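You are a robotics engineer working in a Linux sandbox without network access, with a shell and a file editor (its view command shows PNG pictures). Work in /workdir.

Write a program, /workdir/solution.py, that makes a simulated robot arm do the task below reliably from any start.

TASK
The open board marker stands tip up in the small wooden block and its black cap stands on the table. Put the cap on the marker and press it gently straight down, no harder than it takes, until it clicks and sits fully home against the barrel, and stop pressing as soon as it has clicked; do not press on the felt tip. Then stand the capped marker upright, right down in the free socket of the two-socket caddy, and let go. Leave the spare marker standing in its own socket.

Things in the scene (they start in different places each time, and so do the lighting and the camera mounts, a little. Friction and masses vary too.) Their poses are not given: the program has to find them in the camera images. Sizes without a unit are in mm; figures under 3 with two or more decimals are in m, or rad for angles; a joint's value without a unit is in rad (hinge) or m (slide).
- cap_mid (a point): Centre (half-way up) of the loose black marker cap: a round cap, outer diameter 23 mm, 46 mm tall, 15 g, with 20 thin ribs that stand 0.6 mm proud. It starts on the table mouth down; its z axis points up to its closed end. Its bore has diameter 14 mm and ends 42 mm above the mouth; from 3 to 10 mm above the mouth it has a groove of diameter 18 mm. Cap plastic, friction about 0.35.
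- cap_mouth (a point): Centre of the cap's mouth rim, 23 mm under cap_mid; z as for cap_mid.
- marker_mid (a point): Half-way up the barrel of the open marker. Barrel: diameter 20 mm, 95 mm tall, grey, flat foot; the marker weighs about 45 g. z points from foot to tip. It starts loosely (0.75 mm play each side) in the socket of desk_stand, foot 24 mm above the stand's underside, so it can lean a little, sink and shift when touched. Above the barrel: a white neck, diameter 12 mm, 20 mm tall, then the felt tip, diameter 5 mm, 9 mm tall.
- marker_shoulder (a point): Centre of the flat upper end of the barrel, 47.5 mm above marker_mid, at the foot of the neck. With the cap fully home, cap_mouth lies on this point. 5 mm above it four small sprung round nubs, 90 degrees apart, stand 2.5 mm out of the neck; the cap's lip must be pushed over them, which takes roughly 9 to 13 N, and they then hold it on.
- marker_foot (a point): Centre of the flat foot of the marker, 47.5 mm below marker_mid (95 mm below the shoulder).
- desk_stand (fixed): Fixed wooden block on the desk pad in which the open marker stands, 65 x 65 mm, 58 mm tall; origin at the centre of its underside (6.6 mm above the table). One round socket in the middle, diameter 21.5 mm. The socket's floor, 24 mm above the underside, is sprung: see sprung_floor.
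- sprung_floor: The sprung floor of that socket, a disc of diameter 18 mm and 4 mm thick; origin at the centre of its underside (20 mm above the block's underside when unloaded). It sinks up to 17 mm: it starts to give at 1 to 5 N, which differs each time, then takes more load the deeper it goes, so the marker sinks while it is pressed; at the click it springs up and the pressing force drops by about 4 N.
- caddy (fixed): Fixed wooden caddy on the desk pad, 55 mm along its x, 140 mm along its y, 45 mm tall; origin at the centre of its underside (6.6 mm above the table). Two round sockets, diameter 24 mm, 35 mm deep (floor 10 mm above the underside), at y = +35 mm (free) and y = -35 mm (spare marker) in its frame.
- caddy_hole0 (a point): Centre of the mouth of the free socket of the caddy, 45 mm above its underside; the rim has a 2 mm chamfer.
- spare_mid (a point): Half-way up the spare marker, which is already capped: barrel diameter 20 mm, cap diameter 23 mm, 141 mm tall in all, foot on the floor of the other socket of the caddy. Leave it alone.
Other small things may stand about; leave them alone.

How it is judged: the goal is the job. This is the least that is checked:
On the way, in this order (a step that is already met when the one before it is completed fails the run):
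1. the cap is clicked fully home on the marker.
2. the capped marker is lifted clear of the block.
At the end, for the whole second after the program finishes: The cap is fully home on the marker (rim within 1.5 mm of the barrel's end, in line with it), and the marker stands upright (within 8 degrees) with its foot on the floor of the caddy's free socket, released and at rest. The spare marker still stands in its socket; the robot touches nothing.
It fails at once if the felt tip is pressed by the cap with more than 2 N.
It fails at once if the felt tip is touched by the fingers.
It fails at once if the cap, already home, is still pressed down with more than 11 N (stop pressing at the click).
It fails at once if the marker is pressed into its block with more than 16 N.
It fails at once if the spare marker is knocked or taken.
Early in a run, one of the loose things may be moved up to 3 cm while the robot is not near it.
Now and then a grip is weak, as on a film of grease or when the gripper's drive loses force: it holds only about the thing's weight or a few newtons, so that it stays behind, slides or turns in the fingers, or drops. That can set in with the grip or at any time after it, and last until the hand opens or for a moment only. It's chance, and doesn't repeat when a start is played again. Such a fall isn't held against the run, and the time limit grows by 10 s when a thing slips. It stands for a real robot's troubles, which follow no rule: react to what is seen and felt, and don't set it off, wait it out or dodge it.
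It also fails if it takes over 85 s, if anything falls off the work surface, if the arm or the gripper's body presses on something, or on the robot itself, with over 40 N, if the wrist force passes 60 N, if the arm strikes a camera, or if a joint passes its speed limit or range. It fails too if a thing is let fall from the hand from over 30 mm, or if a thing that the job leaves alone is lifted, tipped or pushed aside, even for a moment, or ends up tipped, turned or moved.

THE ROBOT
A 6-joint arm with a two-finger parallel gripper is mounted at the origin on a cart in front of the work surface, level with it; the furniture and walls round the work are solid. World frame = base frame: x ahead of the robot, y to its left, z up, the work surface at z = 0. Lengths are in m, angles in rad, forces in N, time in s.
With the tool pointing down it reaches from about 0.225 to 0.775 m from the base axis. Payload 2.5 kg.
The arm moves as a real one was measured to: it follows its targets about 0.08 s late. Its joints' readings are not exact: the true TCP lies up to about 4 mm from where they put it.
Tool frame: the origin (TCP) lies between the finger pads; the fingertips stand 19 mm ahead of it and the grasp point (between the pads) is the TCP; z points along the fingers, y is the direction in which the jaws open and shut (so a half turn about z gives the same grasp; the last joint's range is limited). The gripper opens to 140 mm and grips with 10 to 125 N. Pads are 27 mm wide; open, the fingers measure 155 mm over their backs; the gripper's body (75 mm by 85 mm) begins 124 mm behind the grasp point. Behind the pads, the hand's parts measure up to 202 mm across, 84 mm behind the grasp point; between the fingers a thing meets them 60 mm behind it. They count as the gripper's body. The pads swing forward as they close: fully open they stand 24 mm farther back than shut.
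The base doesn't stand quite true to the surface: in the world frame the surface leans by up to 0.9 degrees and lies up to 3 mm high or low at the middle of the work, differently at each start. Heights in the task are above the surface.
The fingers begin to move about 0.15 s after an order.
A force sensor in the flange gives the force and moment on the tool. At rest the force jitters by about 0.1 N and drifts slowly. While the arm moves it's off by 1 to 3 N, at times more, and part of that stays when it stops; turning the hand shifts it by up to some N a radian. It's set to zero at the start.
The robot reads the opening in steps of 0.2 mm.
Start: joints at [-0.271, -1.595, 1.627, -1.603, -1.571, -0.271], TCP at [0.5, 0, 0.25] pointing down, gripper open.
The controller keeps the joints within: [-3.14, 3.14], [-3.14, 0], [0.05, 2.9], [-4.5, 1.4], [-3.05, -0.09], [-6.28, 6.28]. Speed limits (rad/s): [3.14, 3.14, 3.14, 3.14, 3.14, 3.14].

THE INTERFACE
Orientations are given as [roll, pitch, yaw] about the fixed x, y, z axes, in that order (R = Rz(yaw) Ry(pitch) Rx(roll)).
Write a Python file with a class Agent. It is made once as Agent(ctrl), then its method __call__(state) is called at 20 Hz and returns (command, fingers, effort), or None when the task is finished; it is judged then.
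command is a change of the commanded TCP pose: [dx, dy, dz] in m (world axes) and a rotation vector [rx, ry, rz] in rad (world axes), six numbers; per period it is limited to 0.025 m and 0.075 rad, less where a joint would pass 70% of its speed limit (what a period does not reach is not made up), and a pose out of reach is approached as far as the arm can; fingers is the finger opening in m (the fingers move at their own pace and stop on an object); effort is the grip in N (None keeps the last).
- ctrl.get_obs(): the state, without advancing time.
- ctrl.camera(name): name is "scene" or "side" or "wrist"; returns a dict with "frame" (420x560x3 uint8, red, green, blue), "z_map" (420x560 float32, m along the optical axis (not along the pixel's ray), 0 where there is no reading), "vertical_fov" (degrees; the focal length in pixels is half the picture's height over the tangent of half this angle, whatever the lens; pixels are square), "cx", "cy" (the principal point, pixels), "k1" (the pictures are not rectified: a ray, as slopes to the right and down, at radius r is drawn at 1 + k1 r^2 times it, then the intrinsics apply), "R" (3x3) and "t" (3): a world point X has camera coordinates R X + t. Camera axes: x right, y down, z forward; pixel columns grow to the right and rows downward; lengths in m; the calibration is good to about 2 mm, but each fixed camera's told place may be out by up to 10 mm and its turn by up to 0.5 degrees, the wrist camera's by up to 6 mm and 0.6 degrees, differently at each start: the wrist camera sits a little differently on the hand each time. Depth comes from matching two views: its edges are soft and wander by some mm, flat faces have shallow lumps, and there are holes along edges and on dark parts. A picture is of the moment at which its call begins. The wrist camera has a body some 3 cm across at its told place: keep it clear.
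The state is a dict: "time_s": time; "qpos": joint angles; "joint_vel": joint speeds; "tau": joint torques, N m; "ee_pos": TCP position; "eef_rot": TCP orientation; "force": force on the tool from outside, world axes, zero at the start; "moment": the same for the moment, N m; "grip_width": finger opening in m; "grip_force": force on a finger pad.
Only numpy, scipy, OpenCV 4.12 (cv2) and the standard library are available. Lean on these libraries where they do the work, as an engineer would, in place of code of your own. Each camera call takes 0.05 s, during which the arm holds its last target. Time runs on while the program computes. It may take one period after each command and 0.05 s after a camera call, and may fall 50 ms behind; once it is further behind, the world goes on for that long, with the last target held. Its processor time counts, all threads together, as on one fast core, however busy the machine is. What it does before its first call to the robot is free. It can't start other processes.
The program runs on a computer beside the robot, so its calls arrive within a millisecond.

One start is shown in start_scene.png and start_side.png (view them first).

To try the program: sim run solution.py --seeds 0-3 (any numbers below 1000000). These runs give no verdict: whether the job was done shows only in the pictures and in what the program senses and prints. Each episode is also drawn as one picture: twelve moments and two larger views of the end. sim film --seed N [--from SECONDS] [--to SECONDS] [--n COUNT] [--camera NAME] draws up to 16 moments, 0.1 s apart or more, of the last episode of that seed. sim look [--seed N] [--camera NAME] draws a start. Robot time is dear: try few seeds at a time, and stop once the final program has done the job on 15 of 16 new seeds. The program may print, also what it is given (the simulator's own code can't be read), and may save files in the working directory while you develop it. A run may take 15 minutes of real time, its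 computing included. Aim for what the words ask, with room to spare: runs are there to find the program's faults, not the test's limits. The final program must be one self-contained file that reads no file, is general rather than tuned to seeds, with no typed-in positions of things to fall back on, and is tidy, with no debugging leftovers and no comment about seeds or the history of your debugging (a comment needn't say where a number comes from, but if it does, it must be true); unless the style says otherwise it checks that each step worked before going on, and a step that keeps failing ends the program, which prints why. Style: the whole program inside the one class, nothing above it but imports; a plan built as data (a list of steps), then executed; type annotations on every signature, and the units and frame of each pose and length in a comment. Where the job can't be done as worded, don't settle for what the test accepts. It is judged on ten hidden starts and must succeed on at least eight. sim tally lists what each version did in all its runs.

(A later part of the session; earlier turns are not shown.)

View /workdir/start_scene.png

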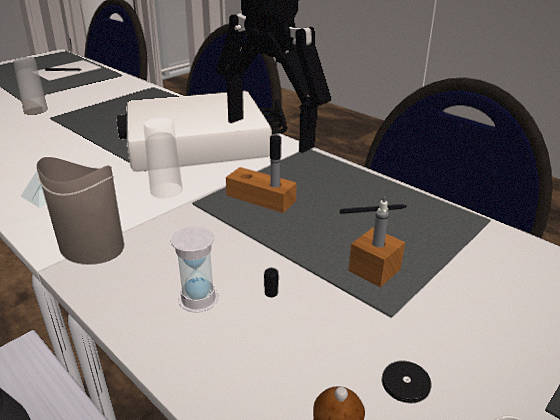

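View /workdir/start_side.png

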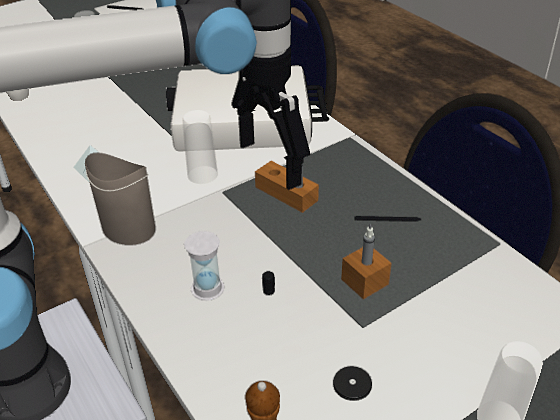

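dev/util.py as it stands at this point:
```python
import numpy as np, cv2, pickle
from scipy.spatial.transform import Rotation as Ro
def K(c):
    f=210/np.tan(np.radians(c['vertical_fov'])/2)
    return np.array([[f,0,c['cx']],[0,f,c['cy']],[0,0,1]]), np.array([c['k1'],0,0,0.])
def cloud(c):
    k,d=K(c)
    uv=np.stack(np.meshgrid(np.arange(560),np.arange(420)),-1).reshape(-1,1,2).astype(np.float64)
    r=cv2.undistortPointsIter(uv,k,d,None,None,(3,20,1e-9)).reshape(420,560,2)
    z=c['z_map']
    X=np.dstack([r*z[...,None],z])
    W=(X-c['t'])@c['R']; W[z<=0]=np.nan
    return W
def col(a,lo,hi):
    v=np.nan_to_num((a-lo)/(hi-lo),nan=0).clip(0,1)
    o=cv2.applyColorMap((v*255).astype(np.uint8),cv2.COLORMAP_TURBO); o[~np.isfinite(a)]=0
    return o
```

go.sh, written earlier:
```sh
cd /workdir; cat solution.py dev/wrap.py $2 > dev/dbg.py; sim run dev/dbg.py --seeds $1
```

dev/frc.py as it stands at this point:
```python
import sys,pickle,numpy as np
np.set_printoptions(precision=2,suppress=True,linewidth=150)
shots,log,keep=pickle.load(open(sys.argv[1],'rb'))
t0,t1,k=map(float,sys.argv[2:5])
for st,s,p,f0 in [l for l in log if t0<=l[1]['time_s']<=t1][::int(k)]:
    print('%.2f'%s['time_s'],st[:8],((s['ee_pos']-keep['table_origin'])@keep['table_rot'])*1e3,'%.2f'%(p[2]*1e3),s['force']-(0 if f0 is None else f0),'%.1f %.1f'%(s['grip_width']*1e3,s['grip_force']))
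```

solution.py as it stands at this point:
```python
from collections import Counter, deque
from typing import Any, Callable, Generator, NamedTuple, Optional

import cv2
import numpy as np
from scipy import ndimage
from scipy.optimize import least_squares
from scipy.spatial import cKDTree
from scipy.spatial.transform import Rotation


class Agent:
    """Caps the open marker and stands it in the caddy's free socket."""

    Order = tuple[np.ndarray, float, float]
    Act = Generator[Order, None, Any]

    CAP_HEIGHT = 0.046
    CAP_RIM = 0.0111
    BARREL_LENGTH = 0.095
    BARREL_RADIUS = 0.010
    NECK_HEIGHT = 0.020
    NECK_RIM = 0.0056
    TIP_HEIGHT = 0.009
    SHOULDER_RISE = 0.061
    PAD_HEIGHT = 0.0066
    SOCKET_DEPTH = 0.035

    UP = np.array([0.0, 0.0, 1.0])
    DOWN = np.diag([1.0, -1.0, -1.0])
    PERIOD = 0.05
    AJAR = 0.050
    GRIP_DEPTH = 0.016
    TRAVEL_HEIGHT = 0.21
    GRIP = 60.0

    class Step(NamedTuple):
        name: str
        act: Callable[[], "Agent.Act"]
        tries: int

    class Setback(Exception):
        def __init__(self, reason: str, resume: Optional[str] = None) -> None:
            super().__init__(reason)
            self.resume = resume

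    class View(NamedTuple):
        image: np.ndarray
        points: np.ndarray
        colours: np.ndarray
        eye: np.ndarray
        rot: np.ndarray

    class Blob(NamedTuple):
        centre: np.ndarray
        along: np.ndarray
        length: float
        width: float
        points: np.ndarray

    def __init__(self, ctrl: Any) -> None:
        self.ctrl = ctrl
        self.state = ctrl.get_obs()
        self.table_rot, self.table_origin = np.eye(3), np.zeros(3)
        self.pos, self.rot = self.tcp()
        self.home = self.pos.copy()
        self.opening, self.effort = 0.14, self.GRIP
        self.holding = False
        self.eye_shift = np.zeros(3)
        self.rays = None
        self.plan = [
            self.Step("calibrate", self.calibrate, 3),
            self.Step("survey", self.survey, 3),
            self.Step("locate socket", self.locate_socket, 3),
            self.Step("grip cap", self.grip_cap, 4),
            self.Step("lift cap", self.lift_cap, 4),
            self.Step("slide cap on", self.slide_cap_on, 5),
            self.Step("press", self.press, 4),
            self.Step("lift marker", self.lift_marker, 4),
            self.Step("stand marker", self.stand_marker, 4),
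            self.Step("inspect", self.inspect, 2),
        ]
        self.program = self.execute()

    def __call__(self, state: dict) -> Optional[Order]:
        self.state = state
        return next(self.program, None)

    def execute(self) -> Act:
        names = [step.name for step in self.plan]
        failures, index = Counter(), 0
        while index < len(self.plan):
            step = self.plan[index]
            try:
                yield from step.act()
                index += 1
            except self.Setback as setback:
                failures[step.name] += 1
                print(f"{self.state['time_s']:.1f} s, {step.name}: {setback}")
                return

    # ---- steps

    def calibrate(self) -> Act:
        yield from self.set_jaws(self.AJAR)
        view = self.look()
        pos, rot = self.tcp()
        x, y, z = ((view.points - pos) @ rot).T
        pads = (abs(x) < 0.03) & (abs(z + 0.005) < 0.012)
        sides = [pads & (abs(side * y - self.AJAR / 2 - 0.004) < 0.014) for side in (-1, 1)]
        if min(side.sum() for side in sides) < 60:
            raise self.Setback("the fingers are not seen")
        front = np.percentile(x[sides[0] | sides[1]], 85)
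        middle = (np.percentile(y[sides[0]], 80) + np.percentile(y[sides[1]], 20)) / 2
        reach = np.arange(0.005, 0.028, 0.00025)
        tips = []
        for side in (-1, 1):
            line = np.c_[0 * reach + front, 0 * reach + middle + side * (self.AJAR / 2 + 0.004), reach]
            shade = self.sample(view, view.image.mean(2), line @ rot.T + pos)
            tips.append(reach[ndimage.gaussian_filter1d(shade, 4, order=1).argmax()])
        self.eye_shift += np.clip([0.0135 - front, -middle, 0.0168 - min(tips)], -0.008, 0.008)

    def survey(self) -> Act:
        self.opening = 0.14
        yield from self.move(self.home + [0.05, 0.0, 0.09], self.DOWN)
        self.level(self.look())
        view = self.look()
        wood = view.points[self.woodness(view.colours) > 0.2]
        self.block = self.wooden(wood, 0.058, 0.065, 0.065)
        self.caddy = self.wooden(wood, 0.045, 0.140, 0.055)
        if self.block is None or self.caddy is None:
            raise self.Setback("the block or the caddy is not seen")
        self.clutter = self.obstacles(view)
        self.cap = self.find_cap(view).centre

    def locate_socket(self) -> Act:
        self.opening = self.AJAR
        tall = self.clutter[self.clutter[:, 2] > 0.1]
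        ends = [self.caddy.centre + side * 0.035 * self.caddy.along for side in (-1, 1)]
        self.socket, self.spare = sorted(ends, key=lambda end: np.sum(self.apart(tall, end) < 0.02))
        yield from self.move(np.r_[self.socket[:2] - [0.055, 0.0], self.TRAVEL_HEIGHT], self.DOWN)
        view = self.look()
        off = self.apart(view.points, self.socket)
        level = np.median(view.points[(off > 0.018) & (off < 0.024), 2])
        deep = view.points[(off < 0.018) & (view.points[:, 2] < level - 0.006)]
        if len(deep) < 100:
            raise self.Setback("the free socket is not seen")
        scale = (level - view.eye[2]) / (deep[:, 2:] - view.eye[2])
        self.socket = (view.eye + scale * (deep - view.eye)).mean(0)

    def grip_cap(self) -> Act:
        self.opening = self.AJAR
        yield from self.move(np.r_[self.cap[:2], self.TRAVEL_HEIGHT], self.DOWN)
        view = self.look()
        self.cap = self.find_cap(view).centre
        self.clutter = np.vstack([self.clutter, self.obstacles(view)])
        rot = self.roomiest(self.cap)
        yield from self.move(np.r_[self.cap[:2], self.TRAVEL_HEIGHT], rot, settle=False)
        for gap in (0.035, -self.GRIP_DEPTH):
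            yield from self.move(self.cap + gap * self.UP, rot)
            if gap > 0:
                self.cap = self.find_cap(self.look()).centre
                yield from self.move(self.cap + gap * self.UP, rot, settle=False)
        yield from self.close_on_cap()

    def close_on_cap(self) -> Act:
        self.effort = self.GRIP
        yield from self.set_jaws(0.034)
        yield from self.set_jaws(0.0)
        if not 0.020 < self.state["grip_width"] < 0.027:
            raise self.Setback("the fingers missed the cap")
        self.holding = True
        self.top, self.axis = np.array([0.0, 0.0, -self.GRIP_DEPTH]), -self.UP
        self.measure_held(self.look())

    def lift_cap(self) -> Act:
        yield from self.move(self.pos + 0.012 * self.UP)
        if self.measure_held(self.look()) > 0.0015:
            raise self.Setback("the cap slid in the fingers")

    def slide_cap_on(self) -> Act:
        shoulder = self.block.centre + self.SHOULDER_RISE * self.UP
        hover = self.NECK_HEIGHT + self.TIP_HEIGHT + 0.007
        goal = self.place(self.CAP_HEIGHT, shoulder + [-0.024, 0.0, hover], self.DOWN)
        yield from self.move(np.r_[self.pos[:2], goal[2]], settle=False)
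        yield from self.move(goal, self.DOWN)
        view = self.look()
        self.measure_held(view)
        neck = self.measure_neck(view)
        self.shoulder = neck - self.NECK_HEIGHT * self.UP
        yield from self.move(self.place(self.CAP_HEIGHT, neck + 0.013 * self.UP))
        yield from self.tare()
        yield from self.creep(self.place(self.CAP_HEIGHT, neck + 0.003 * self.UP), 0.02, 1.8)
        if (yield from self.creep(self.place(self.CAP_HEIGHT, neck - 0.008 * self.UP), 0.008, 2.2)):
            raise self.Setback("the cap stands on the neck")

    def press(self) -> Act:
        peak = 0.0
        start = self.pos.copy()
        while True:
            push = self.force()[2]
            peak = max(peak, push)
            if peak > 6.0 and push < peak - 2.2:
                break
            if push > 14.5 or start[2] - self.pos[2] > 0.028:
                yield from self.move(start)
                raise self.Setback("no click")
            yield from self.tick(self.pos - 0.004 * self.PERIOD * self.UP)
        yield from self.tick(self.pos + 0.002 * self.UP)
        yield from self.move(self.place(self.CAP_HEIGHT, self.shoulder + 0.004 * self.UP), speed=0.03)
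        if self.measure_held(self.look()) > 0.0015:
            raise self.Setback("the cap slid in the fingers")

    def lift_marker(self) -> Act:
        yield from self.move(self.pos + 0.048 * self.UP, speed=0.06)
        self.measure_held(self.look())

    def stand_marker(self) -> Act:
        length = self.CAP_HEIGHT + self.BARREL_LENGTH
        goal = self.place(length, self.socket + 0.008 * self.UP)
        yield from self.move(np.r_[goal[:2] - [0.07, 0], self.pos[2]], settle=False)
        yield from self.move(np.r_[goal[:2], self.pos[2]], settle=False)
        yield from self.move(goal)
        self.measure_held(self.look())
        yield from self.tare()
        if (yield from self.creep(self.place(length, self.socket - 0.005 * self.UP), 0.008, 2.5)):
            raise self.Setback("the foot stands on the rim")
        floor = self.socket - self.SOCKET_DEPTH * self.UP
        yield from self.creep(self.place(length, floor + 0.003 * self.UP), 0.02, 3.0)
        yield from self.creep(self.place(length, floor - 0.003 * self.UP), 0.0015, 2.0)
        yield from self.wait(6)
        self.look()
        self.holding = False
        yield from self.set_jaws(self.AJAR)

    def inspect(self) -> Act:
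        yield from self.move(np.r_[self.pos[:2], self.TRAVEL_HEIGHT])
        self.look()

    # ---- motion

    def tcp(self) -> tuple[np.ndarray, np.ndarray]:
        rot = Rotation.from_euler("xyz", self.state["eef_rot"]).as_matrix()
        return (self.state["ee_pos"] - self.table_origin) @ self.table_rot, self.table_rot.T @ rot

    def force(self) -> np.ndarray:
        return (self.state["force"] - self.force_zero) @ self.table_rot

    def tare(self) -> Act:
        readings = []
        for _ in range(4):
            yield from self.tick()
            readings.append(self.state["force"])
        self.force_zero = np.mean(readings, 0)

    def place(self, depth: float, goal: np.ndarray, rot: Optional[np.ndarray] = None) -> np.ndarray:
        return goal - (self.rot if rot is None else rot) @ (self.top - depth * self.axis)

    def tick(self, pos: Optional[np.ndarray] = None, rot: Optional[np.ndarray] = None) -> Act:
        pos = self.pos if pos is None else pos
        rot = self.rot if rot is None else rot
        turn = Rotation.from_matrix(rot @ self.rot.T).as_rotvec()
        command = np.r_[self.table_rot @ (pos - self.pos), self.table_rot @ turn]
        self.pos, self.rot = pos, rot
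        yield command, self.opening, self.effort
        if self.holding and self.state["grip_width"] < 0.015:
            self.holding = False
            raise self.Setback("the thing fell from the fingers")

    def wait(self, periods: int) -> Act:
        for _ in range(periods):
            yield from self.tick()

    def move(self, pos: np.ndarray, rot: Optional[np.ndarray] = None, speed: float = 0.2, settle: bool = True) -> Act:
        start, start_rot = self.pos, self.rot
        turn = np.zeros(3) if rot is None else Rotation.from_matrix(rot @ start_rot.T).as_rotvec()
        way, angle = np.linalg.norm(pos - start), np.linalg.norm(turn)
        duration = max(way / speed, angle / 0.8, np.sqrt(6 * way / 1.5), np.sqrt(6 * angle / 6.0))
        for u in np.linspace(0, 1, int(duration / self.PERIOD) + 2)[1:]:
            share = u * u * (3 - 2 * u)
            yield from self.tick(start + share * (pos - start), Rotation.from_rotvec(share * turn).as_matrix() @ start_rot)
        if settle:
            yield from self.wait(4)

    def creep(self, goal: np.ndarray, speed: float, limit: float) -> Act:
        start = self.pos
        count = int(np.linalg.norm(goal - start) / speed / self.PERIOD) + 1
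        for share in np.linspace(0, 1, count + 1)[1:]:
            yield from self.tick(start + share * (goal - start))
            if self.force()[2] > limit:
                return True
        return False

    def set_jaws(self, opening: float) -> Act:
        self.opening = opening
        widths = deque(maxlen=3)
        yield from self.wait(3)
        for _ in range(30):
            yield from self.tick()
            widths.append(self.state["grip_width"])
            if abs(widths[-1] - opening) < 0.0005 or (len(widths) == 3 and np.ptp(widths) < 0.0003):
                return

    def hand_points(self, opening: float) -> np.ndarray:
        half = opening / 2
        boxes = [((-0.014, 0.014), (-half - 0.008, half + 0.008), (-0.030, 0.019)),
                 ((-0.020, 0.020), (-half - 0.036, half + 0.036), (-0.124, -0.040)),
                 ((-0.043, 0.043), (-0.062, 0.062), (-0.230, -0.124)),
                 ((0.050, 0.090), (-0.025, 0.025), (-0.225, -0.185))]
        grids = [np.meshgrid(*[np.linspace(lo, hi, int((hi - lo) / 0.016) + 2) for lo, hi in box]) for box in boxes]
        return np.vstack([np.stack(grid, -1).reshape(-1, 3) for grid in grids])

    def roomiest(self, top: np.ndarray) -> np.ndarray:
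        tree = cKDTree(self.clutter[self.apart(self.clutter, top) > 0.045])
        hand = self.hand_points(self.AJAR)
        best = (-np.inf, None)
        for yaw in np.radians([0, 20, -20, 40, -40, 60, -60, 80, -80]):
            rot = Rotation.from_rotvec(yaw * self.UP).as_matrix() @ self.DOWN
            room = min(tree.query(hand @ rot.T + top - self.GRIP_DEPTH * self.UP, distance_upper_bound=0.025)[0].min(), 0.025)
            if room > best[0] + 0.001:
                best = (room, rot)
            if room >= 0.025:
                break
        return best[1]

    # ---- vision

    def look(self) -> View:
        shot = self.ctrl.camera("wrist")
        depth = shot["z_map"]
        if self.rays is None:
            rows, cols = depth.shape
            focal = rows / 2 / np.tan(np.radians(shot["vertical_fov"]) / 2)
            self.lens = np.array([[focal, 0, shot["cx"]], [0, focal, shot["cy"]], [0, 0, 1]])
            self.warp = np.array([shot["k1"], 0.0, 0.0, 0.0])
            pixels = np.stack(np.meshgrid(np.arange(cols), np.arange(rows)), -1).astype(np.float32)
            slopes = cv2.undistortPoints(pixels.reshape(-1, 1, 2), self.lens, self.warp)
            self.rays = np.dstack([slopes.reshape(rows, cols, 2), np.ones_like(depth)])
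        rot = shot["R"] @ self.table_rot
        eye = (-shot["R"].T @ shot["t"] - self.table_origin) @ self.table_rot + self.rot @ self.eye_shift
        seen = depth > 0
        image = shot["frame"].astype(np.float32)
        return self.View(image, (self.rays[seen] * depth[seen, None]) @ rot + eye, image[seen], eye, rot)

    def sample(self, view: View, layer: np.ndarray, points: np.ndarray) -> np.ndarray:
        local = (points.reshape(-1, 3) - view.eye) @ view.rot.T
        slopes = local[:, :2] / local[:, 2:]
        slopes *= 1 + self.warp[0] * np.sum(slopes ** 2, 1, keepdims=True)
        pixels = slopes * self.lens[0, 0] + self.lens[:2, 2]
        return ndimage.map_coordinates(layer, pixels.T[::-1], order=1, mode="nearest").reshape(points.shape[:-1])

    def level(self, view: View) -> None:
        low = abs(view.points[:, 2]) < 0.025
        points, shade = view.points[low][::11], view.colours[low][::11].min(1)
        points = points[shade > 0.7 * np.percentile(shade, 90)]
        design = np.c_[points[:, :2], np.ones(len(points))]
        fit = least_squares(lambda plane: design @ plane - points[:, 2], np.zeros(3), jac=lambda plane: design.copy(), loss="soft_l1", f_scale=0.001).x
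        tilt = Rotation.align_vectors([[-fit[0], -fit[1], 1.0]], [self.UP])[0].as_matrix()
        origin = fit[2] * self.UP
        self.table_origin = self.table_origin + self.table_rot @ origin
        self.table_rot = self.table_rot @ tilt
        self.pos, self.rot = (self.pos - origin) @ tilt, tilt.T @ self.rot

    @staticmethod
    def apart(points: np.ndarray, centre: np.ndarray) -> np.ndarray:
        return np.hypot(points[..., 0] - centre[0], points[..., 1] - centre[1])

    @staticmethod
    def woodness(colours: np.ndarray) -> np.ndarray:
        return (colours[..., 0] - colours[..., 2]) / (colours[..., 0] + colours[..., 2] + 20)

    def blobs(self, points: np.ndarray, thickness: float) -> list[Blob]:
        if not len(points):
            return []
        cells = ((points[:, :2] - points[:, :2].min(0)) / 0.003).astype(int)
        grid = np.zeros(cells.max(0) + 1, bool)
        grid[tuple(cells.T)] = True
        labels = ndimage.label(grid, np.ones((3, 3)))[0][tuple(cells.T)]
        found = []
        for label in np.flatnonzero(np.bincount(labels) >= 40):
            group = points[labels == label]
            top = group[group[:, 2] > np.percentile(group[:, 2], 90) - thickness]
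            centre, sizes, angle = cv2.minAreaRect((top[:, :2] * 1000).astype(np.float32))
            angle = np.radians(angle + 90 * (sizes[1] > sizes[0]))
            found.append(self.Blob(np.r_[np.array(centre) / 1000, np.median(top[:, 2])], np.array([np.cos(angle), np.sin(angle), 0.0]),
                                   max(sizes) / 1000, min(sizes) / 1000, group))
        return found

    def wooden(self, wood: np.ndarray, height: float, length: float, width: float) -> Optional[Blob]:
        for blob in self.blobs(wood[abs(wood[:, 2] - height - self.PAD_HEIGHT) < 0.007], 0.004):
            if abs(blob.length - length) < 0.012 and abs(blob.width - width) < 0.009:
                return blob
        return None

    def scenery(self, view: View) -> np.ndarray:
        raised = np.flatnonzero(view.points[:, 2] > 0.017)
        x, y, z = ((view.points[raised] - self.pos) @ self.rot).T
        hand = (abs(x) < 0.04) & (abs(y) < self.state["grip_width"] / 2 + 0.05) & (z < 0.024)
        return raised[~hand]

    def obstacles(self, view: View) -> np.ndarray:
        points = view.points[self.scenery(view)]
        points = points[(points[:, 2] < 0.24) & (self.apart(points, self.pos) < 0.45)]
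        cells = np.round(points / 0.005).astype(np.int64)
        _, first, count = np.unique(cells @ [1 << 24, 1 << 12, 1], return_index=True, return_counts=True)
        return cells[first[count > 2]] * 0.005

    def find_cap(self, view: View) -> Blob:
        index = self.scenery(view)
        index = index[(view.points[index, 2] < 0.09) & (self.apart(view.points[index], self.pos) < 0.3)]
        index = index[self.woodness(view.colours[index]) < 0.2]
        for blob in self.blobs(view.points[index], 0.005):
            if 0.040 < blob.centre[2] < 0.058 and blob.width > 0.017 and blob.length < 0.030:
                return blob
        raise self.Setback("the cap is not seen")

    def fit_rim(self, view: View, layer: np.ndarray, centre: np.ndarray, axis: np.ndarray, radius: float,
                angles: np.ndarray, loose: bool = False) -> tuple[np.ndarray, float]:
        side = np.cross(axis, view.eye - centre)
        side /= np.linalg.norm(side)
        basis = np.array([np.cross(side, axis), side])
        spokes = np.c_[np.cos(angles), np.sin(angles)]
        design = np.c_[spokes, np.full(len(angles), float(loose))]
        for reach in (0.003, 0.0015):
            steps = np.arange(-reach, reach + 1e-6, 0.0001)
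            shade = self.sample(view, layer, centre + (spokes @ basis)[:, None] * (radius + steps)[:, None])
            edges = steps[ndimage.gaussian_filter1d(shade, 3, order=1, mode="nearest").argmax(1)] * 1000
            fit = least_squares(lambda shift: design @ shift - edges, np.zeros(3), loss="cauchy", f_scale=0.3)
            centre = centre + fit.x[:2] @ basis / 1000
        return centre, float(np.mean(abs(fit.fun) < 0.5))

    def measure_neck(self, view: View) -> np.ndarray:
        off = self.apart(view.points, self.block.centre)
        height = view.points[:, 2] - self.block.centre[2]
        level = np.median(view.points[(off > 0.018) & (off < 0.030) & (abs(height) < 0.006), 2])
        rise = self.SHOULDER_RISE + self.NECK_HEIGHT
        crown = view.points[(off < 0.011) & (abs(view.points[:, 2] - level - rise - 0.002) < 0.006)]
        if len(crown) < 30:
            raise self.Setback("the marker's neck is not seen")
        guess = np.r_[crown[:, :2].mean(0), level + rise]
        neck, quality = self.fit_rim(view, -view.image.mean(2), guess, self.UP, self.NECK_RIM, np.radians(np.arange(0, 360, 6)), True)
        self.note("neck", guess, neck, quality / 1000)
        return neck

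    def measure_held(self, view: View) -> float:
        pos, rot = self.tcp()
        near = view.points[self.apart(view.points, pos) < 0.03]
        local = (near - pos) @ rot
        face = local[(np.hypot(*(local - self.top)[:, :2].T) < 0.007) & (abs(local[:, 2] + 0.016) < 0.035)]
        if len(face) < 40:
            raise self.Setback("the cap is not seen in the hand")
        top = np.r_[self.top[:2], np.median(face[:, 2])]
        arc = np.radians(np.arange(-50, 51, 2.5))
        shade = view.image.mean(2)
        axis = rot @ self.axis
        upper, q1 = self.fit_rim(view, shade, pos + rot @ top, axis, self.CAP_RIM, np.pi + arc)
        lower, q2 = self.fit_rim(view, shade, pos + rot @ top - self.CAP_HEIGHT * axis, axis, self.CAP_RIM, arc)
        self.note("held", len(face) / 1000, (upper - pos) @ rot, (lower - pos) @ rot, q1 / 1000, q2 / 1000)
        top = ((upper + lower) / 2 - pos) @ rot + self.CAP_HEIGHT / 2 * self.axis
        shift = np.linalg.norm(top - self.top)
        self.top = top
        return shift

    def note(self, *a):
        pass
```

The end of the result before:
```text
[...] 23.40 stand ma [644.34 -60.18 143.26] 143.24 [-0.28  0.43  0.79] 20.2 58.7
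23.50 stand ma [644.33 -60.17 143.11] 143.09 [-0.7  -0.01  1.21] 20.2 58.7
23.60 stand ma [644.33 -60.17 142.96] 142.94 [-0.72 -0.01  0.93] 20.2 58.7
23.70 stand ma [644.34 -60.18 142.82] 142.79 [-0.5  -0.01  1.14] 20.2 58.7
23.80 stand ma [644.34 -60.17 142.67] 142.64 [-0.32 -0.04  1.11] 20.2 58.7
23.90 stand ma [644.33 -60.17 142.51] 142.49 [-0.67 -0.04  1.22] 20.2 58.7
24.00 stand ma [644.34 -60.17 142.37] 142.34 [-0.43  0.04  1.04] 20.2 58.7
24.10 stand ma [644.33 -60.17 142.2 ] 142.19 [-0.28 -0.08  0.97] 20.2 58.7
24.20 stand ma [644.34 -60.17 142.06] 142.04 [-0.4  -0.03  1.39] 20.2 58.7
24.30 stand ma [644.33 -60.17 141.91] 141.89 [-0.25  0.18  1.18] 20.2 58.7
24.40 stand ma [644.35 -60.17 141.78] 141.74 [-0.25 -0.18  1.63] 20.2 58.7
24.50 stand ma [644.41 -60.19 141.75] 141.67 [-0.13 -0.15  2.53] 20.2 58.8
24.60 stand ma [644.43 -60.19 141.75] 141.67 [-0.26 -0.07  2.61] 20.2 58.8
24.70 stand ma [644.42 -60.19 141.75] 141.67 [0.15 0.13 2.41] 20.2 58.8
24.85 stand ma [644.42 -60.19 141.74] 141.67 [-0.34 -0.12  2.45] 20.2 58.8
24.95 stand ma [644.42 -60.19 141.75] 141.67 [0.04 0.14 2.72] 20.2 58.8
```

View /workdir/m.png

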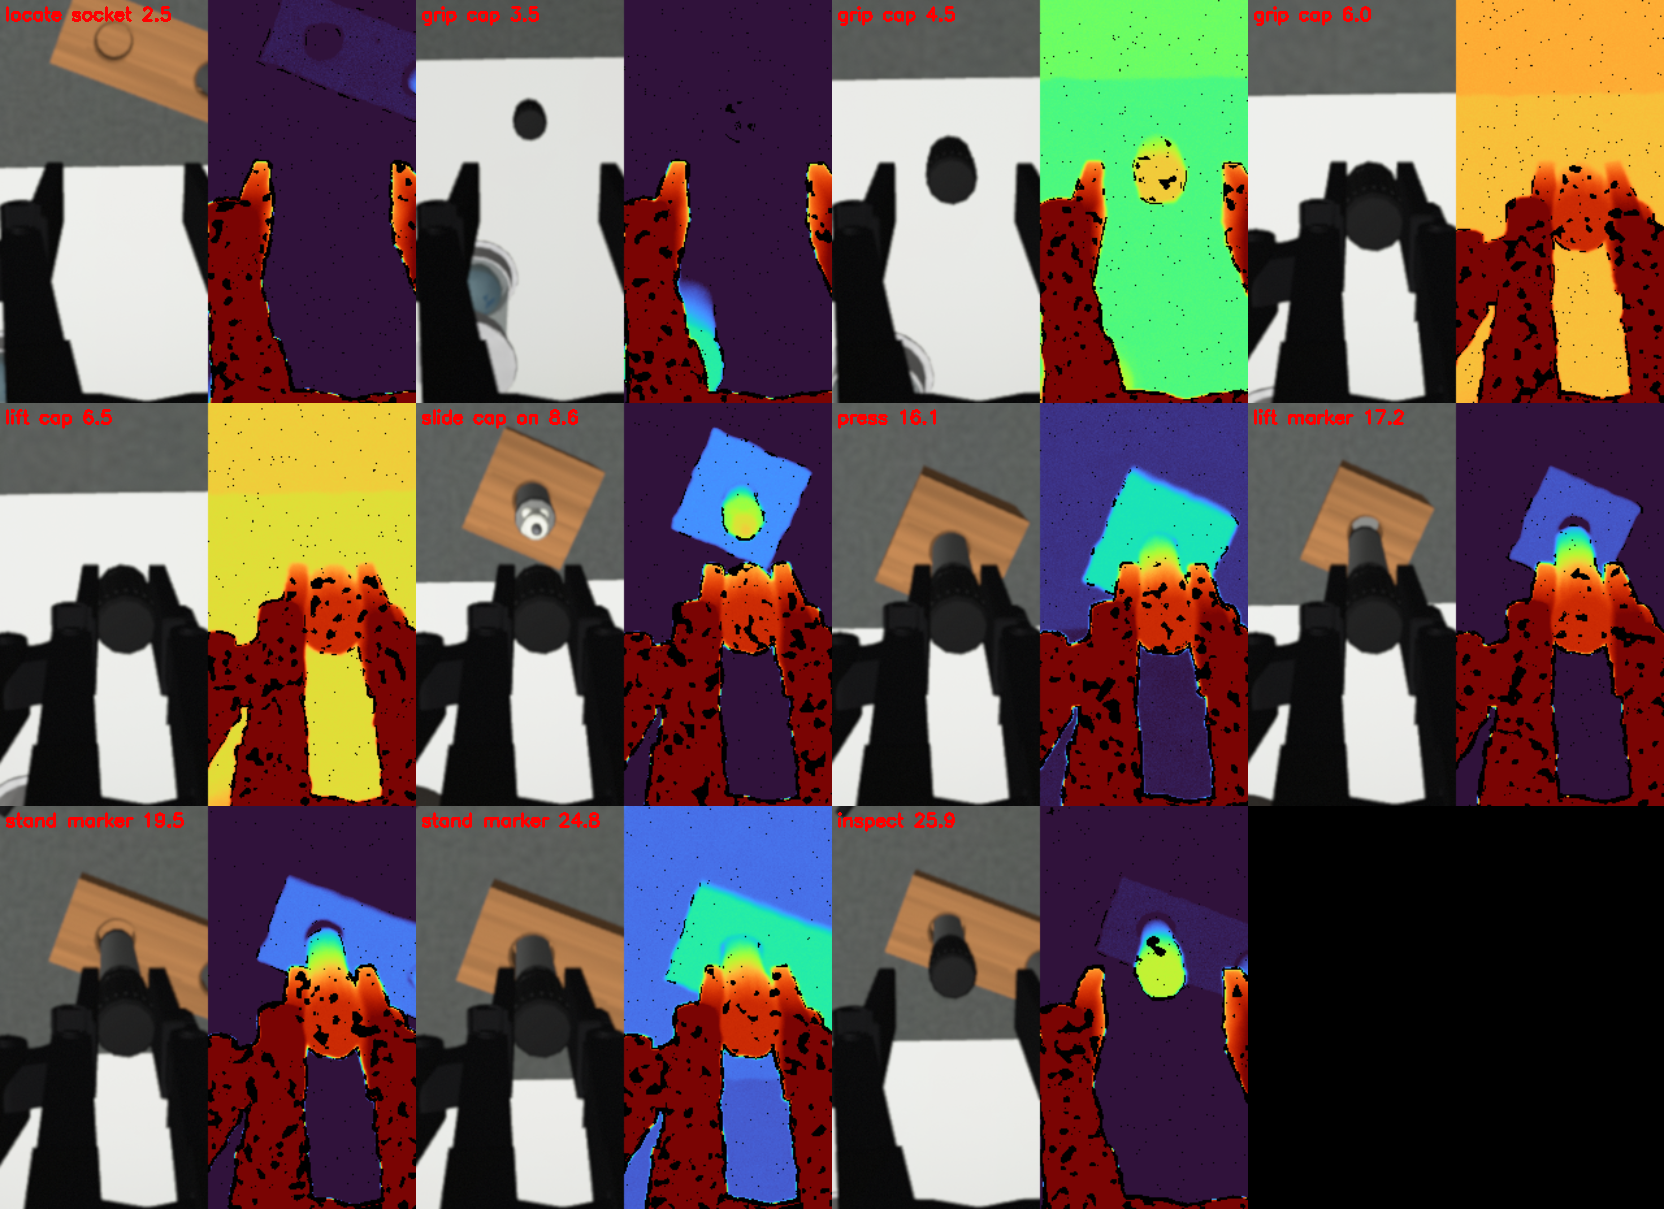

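```bash
cd /workdir; python3 -c "
import sys; sys.path.insert(0,'dev')
from util import *
shots,log,keep=pickle.load(open('dev/data/r22240981.pkl','rb'))
ims=[]
for i in (5,7,9,11):
    f=shots[i]['shot']['frame'][195:315,250:335,::-1]
    ims.append(cv2.resize(((f/255.)**.5*255).astype(np.uint8),None,fx=5,fy=5,interpolation=2))
cv2.imwrite('m.png',np.hstack(ims))
"; sed -i 's/0.020 < self.state/0.017 < self.state/' solution.py; bash dev/go.sh 3-6
```

View /workdir/m.png

```text
seed 3: ran (26.85 s)
  peaks (forces smoothed over 0.04 s; joint_speed as a share of its limit): {'wrist_N': 7.35, 'joint_speed': 0.27}
  printed:
    [0.00] calibrate
    [0.55] survey
    [1.45] locate socket
    [2.95] grip cap
          held 689.0 [  0.86   0.   -16.18] [-0.4  -0.09 29.82] 0.98 1.0
    [6.80] lift cap
          held 686.0 [  0.89  -0.01 -16.2 ] [-0.38 -0.12 29.8 ] 0.98 1.0
    [7.30] slide cap on
          held 677.0 [  0.87   0.   -16.12] [-0.52 -0.13 29.88] 0.98 1.0
          neck [ 602.91 -111.33  145.6 ] [ 601.62 -111.25  145.6 ] 0.92
    [12.00] press
          held 677.0 [  0.9    0.02 -16.19] [-0.2  -0.13 29.81] 0.98 0.8
    [15.15] lift marker
          held 683.0 [  0.87   0.02 -16.13] [-0.18 -0.07 29.87] 0.98 0.8
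    [16.25] stand marker
          held 683.0 [  0.86   0.02 -16.13] [-0.21 -0.13 29.87] 0.98 0.78
    [24.75] inspect
          eye_shift [ 1.69 -0.74  3.8 ]
          socket [612.05 194.86  51.9 ]
          shoulder [ 601.62 -111.25  125.6 ]
          cap [510.59  46.78  45.31]
    /workdir/dev/data/r22249787.pkl
seed 4: ran (27.35 s)
  peaks (forces smoothed over 0.04 s; joint_speed as a share of its limit): {'wrist_N': 9.91, 'joint_speed': 0.27}
  printed:
    [0.00] calibrate
    [0.55] survey
    [1.45] locate socket
    [2.55] grip cap
          held 641.0 [  0.5    0.06 -16.3 ] [-0.59 -0.02 29.7 ] 1.0 1.0
    [6.45] lift cap
          held 645.0 [  0.47   0.05 -16.26] [-0.6  -0.03 29.74] 1.0 1.0
    [6.95] slide cap on
          held 643.0 [  0.51   0.   -16.21] [-0.4   0.11 29.79] 1.0 1.0
          neck [654.87 178.12 147.64] [653.77 177.88 147.64] 0.9
    [12.15] press
          held 641.0 [  0.18   0.05 -16.45] [ 0.06  0.46 29.55] 0.98 0.46
    [16.35] lift marker
          held 647.0 [  0.2    0.02 -16.47] [ 0.06  0.6  29.53] 0.98 0.54
    [17.40] stand marker
          held 647.0 [ -0.18  -0.4  -16.54] [-0.23  0.61 29.46] 0.56 0.71
    [25.25] inspect
          eye_shift [ 0.65 -0.82 -3.7 ]
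          socket [641.72 -82.    52.02]
          shoulder [653.77 177.88 127.64]
          cap [521.63 -77.94  45.78]
    /workdir/dev/data/r22250176.pkl
seed 5: stopped at 6.61 s: the force at the wrist passed 60 N (6.61 s)
  peaks (forces smoothed over 0.04 s; joint_speed as a share of its limit): {'wrist_N': 73.52, 'joint_speed': 0.27}
  printed:
    [0.00] calibrate
    [0.55] survey
    [1.45] locate socket
    [3.10] grip cap
seed 6: ran (28.45 s)
  peaks (forces smoothed over 0.04 s; joint_speed as a share of its limit): {'wrist_N': 10.39, 'joint_speed': 0.27}
  printed:
    [0.00] calibrate
    [0.55] survey
    [1.45] locate socket
    [2.55] grip cap
          held 695.0 [  0.93  -0.2  -16.06] [-0.36 -0.09 29.94] 0.95 1.0
    [6.60] lift cap
          held 705.0 [  0.96  -0.23 -16.11] [-0.32 -0.1  29.89] 0.95 1.0
    [7.10] slide cap on
          held 699.0 [  0.93  -0.24 -15.98] [-0.14 -0.11 30.02] 0.95 1.0
          neck [630.69 168.63 146.68] [629.4  168.11 146.68] 0.83
    [11.65] press
          held 700.0 [  0.84  -0.21 -16.06] [ 0.97  0.01 29.94] 0.8 0.8
    [17.30] lift marker
          held 705.0 [  0.98  -0.22 -16.02] [ 0.92 -0.1  29.98] 0.95 0.83
    [18.35] stand marker
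          held 701.0 [  0.76  -0.2  -16.  ] [ 0.84 -0.15 30.  ] 0.95 0.95
    [26.35] inspect
          eye_shift [ 2.27 -2.75  6.8 ]
          socket [660.47 -62.45  52.08]
          shoulder [629.4  168.11 126.68]
          cap [491.28  89.17  45.38]
    /workdir/dev/data/r22250937.pkl
seed 3 drawn, picture: /workdir/pics/film_7_3.png
seed 4 drawn, picture: /workdir/pics/film_7_4.png
seed 5 drawn, picture: /workdir/pics/film_7_5.png
seed 6 drawn, picture: /workdir/pics/film_7_6.png
4 run
```

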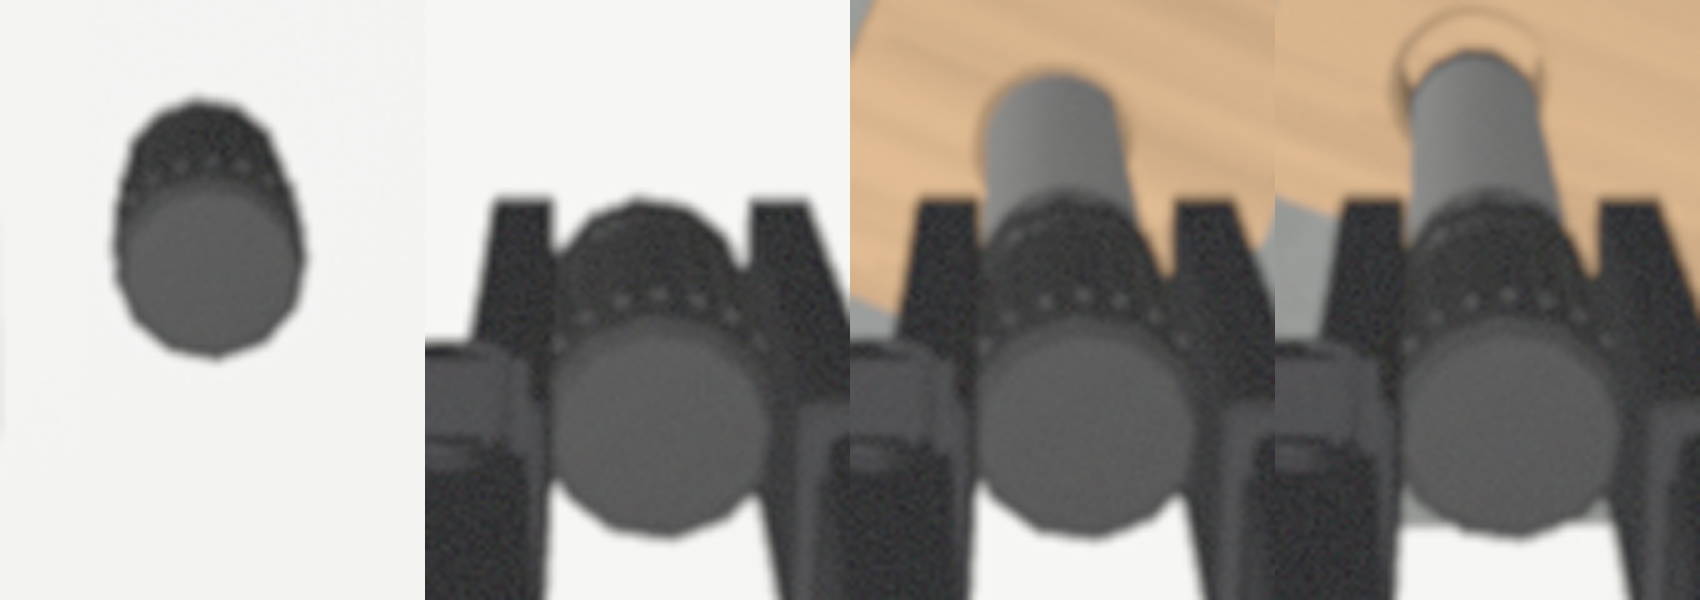

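```bash
cd /workdir; sim film --seed 5 --from 3.0 --to 6.6 --n 8 --camera wrist; sim film --seed 5 --from 4.5 --to 6.6 --n 8 --camera scene
```

View /workdir/pics/film_7_5.png

```text
picture: /workdir/pics/part_0_5.png
picture: /workdir/pics/part_1_5.png
```

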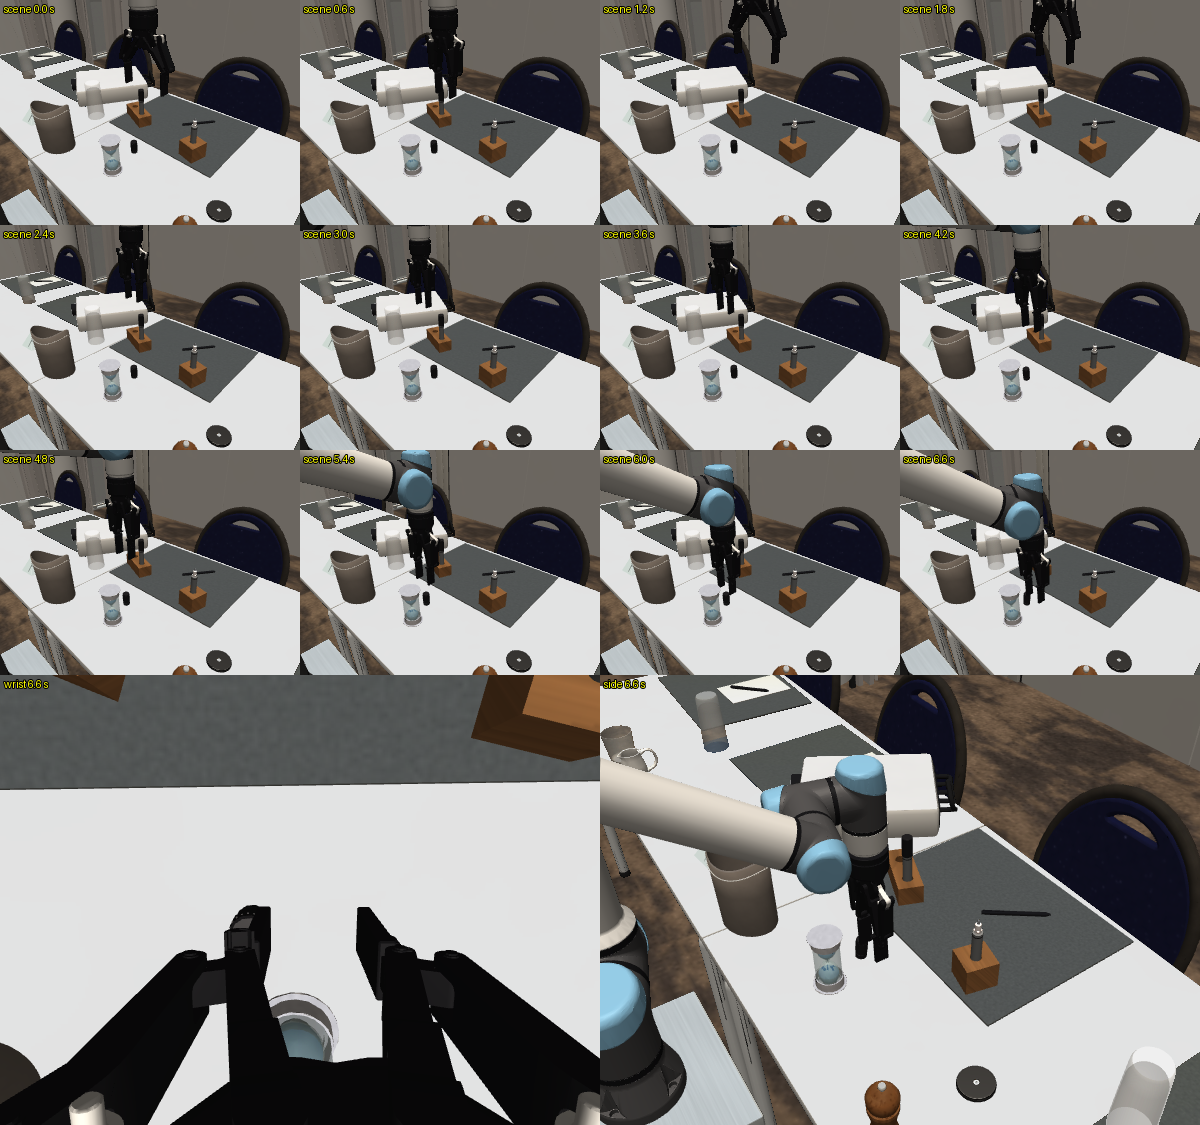

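View /workdir/pics/part_0_5.png

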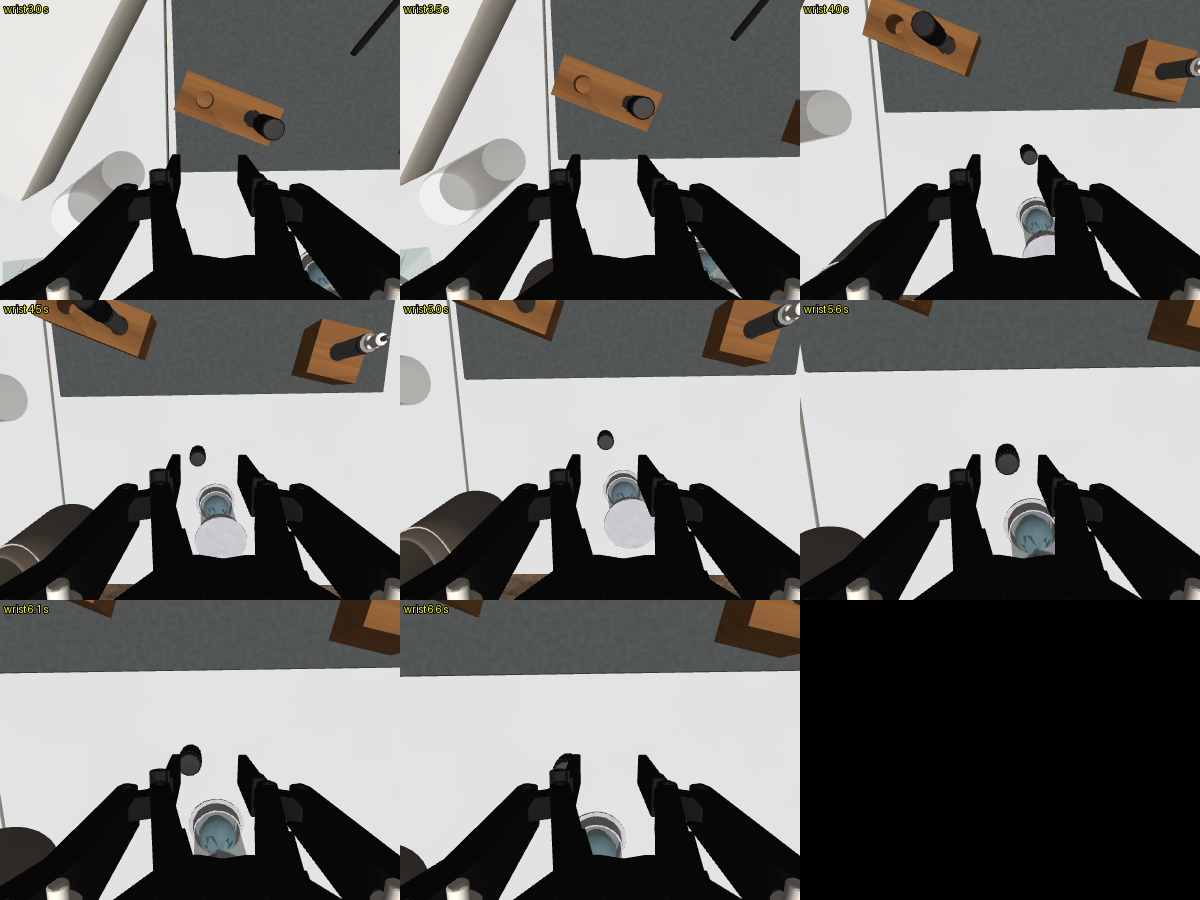

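```bash
cd /workdir; cat > dev/plot.py <<'E'
import sys,pickle,numpy as np,cv2
ims=[]
for f in sys.argv[1:]:
    shots,log,keep=pickle.load(open(f,'rb'))
    L=[l for l in log if l[0] in('slide cap on','press') and l[3] is not None]
    im=np.full((330,800,3),255,np.uint8)
    for n in range(-2,16,2): cv2.line(im,(0,290-18*n),(800,290-18*n),(220,220,220)); cv2.putText(im,str(n),(0,290-18*n),0,.4,0)
    for z in range(-20,40,5): cv2.line(im,(500-14*z,0),(500-14*z,330),(220,220,220)); cv2.putText(im,str(z),(500-14*z,325),0,.4,0)
    z=np.array([((l[1]['ee_pos']-keep['table_origin'])@keep['table_rot'])[2] for l in L])*1e3-30-keep['shoulder'][2]*1e3
    F=np.array([l[1]['force']-l[3] for l in L])
    for k,c in enumerate([(0,0,255),(0,160,0),(0,0,0)]): cv2.polylines(im,[np.c_[500-14*z,290-18*F[:,k]].astype(np.int32)],False,c)
    cv2.putText(im,f[-13:],(30,15),0,.5,0); ims.append(im)
if len(ims)%2: ims.append(im*0)
cv2.imwrite('m.png',np.vstack([np.hstack(ims[i:i+2]) for i in range(0,len(ims),2)]))
E
python3 dev/plot.py dev/data/r2224*.pkl dev/data/r2225*.pkl; python3 dev/frc.py dev/data/r22249787.pkl 14.2 15.1 1
```

View /workdir/m.png

```text
14.20 press [ 601.78 -111.43  159.59] 158.68 [-0.13  1.04  5.91] 20.0 59.1
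14.25 press [ 601.79 -111.43  159.4 ] 158.48 [-0.06  0.99  6.2 ] 20.0 59.1
14.30 press [ 601.78 -111.42  159.21] 158.28 [0.   0.72 6.31] 20.0 59.1
14.35 press [ 601.79 -111.44  159.02] 158.08 [0.2  0.4  6.37] 20.0 59.1
14.40 press [ 601.79 -111.43  158.83] 157.88 [0.01 0.37 6.39] 20.0 59.1
14.45 press [ 601.8  -111.44  158.64] 157.68 [-0.18  0.66  6.49] 20.0 59.1
14.50 press [ 601.81 -111.44  158.45] 157.48 [-0.09  0.73  6.65] 20.0 59.1
14.55 press [ 601.82 -111.45  158.27] 157.28 [-0.34  0.58  6.9 ] 20.0 59.2
14.60 press [ 601.83 -111.45  158.09] 157.08 [-0.68  0.63  7.02] 20.0 59.2
14.65 press [ 601.83 -111.45  157.9 ] 156.88 [-0.52  0.45  7.14] 20.0 59.2
14.70 press [ 601.84 -111.44  157.71] 156.68 [-0.68  0.97  7.1 ] 20.0 59.1
14.75 press [ 601.83 -111.45  157.5 ] 156.48 [-0.66  1.09  6.48] 20.0 59.1
14.80 press [ 601.58 -111.35  156.93] 156.28 [-0.    0.15 -1.02] 20.0 58.7
14.85 press [ 601.33 -111.26  156.58] 158.28 [-0.31  0.01 -1.53] 20.0 58.7
14.90 press [ 601.3  -111.27  157.42] 158.88 [-0.55 -0.11 -1.08] 20.0 58.7
14.95 press [ 601.41 -111.31  158.45] 159.48 [ 0.02  0.44 -0.74] 20.0 58.7
15.00 press [ 601.45 -111.32  159.13] 159.48 [-0.27  0.23 -0.85] 20.0 58.7
15.05 press [ 601.46 -111.32  159.4 ] 159.48 [-0.45 -0.45 -1.04] 20.0 58.7
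15.10 press [ 601.46 -111.32  159.45] 159.48 [-0.37 -0.27 -0.86] 20.0 58.7
```

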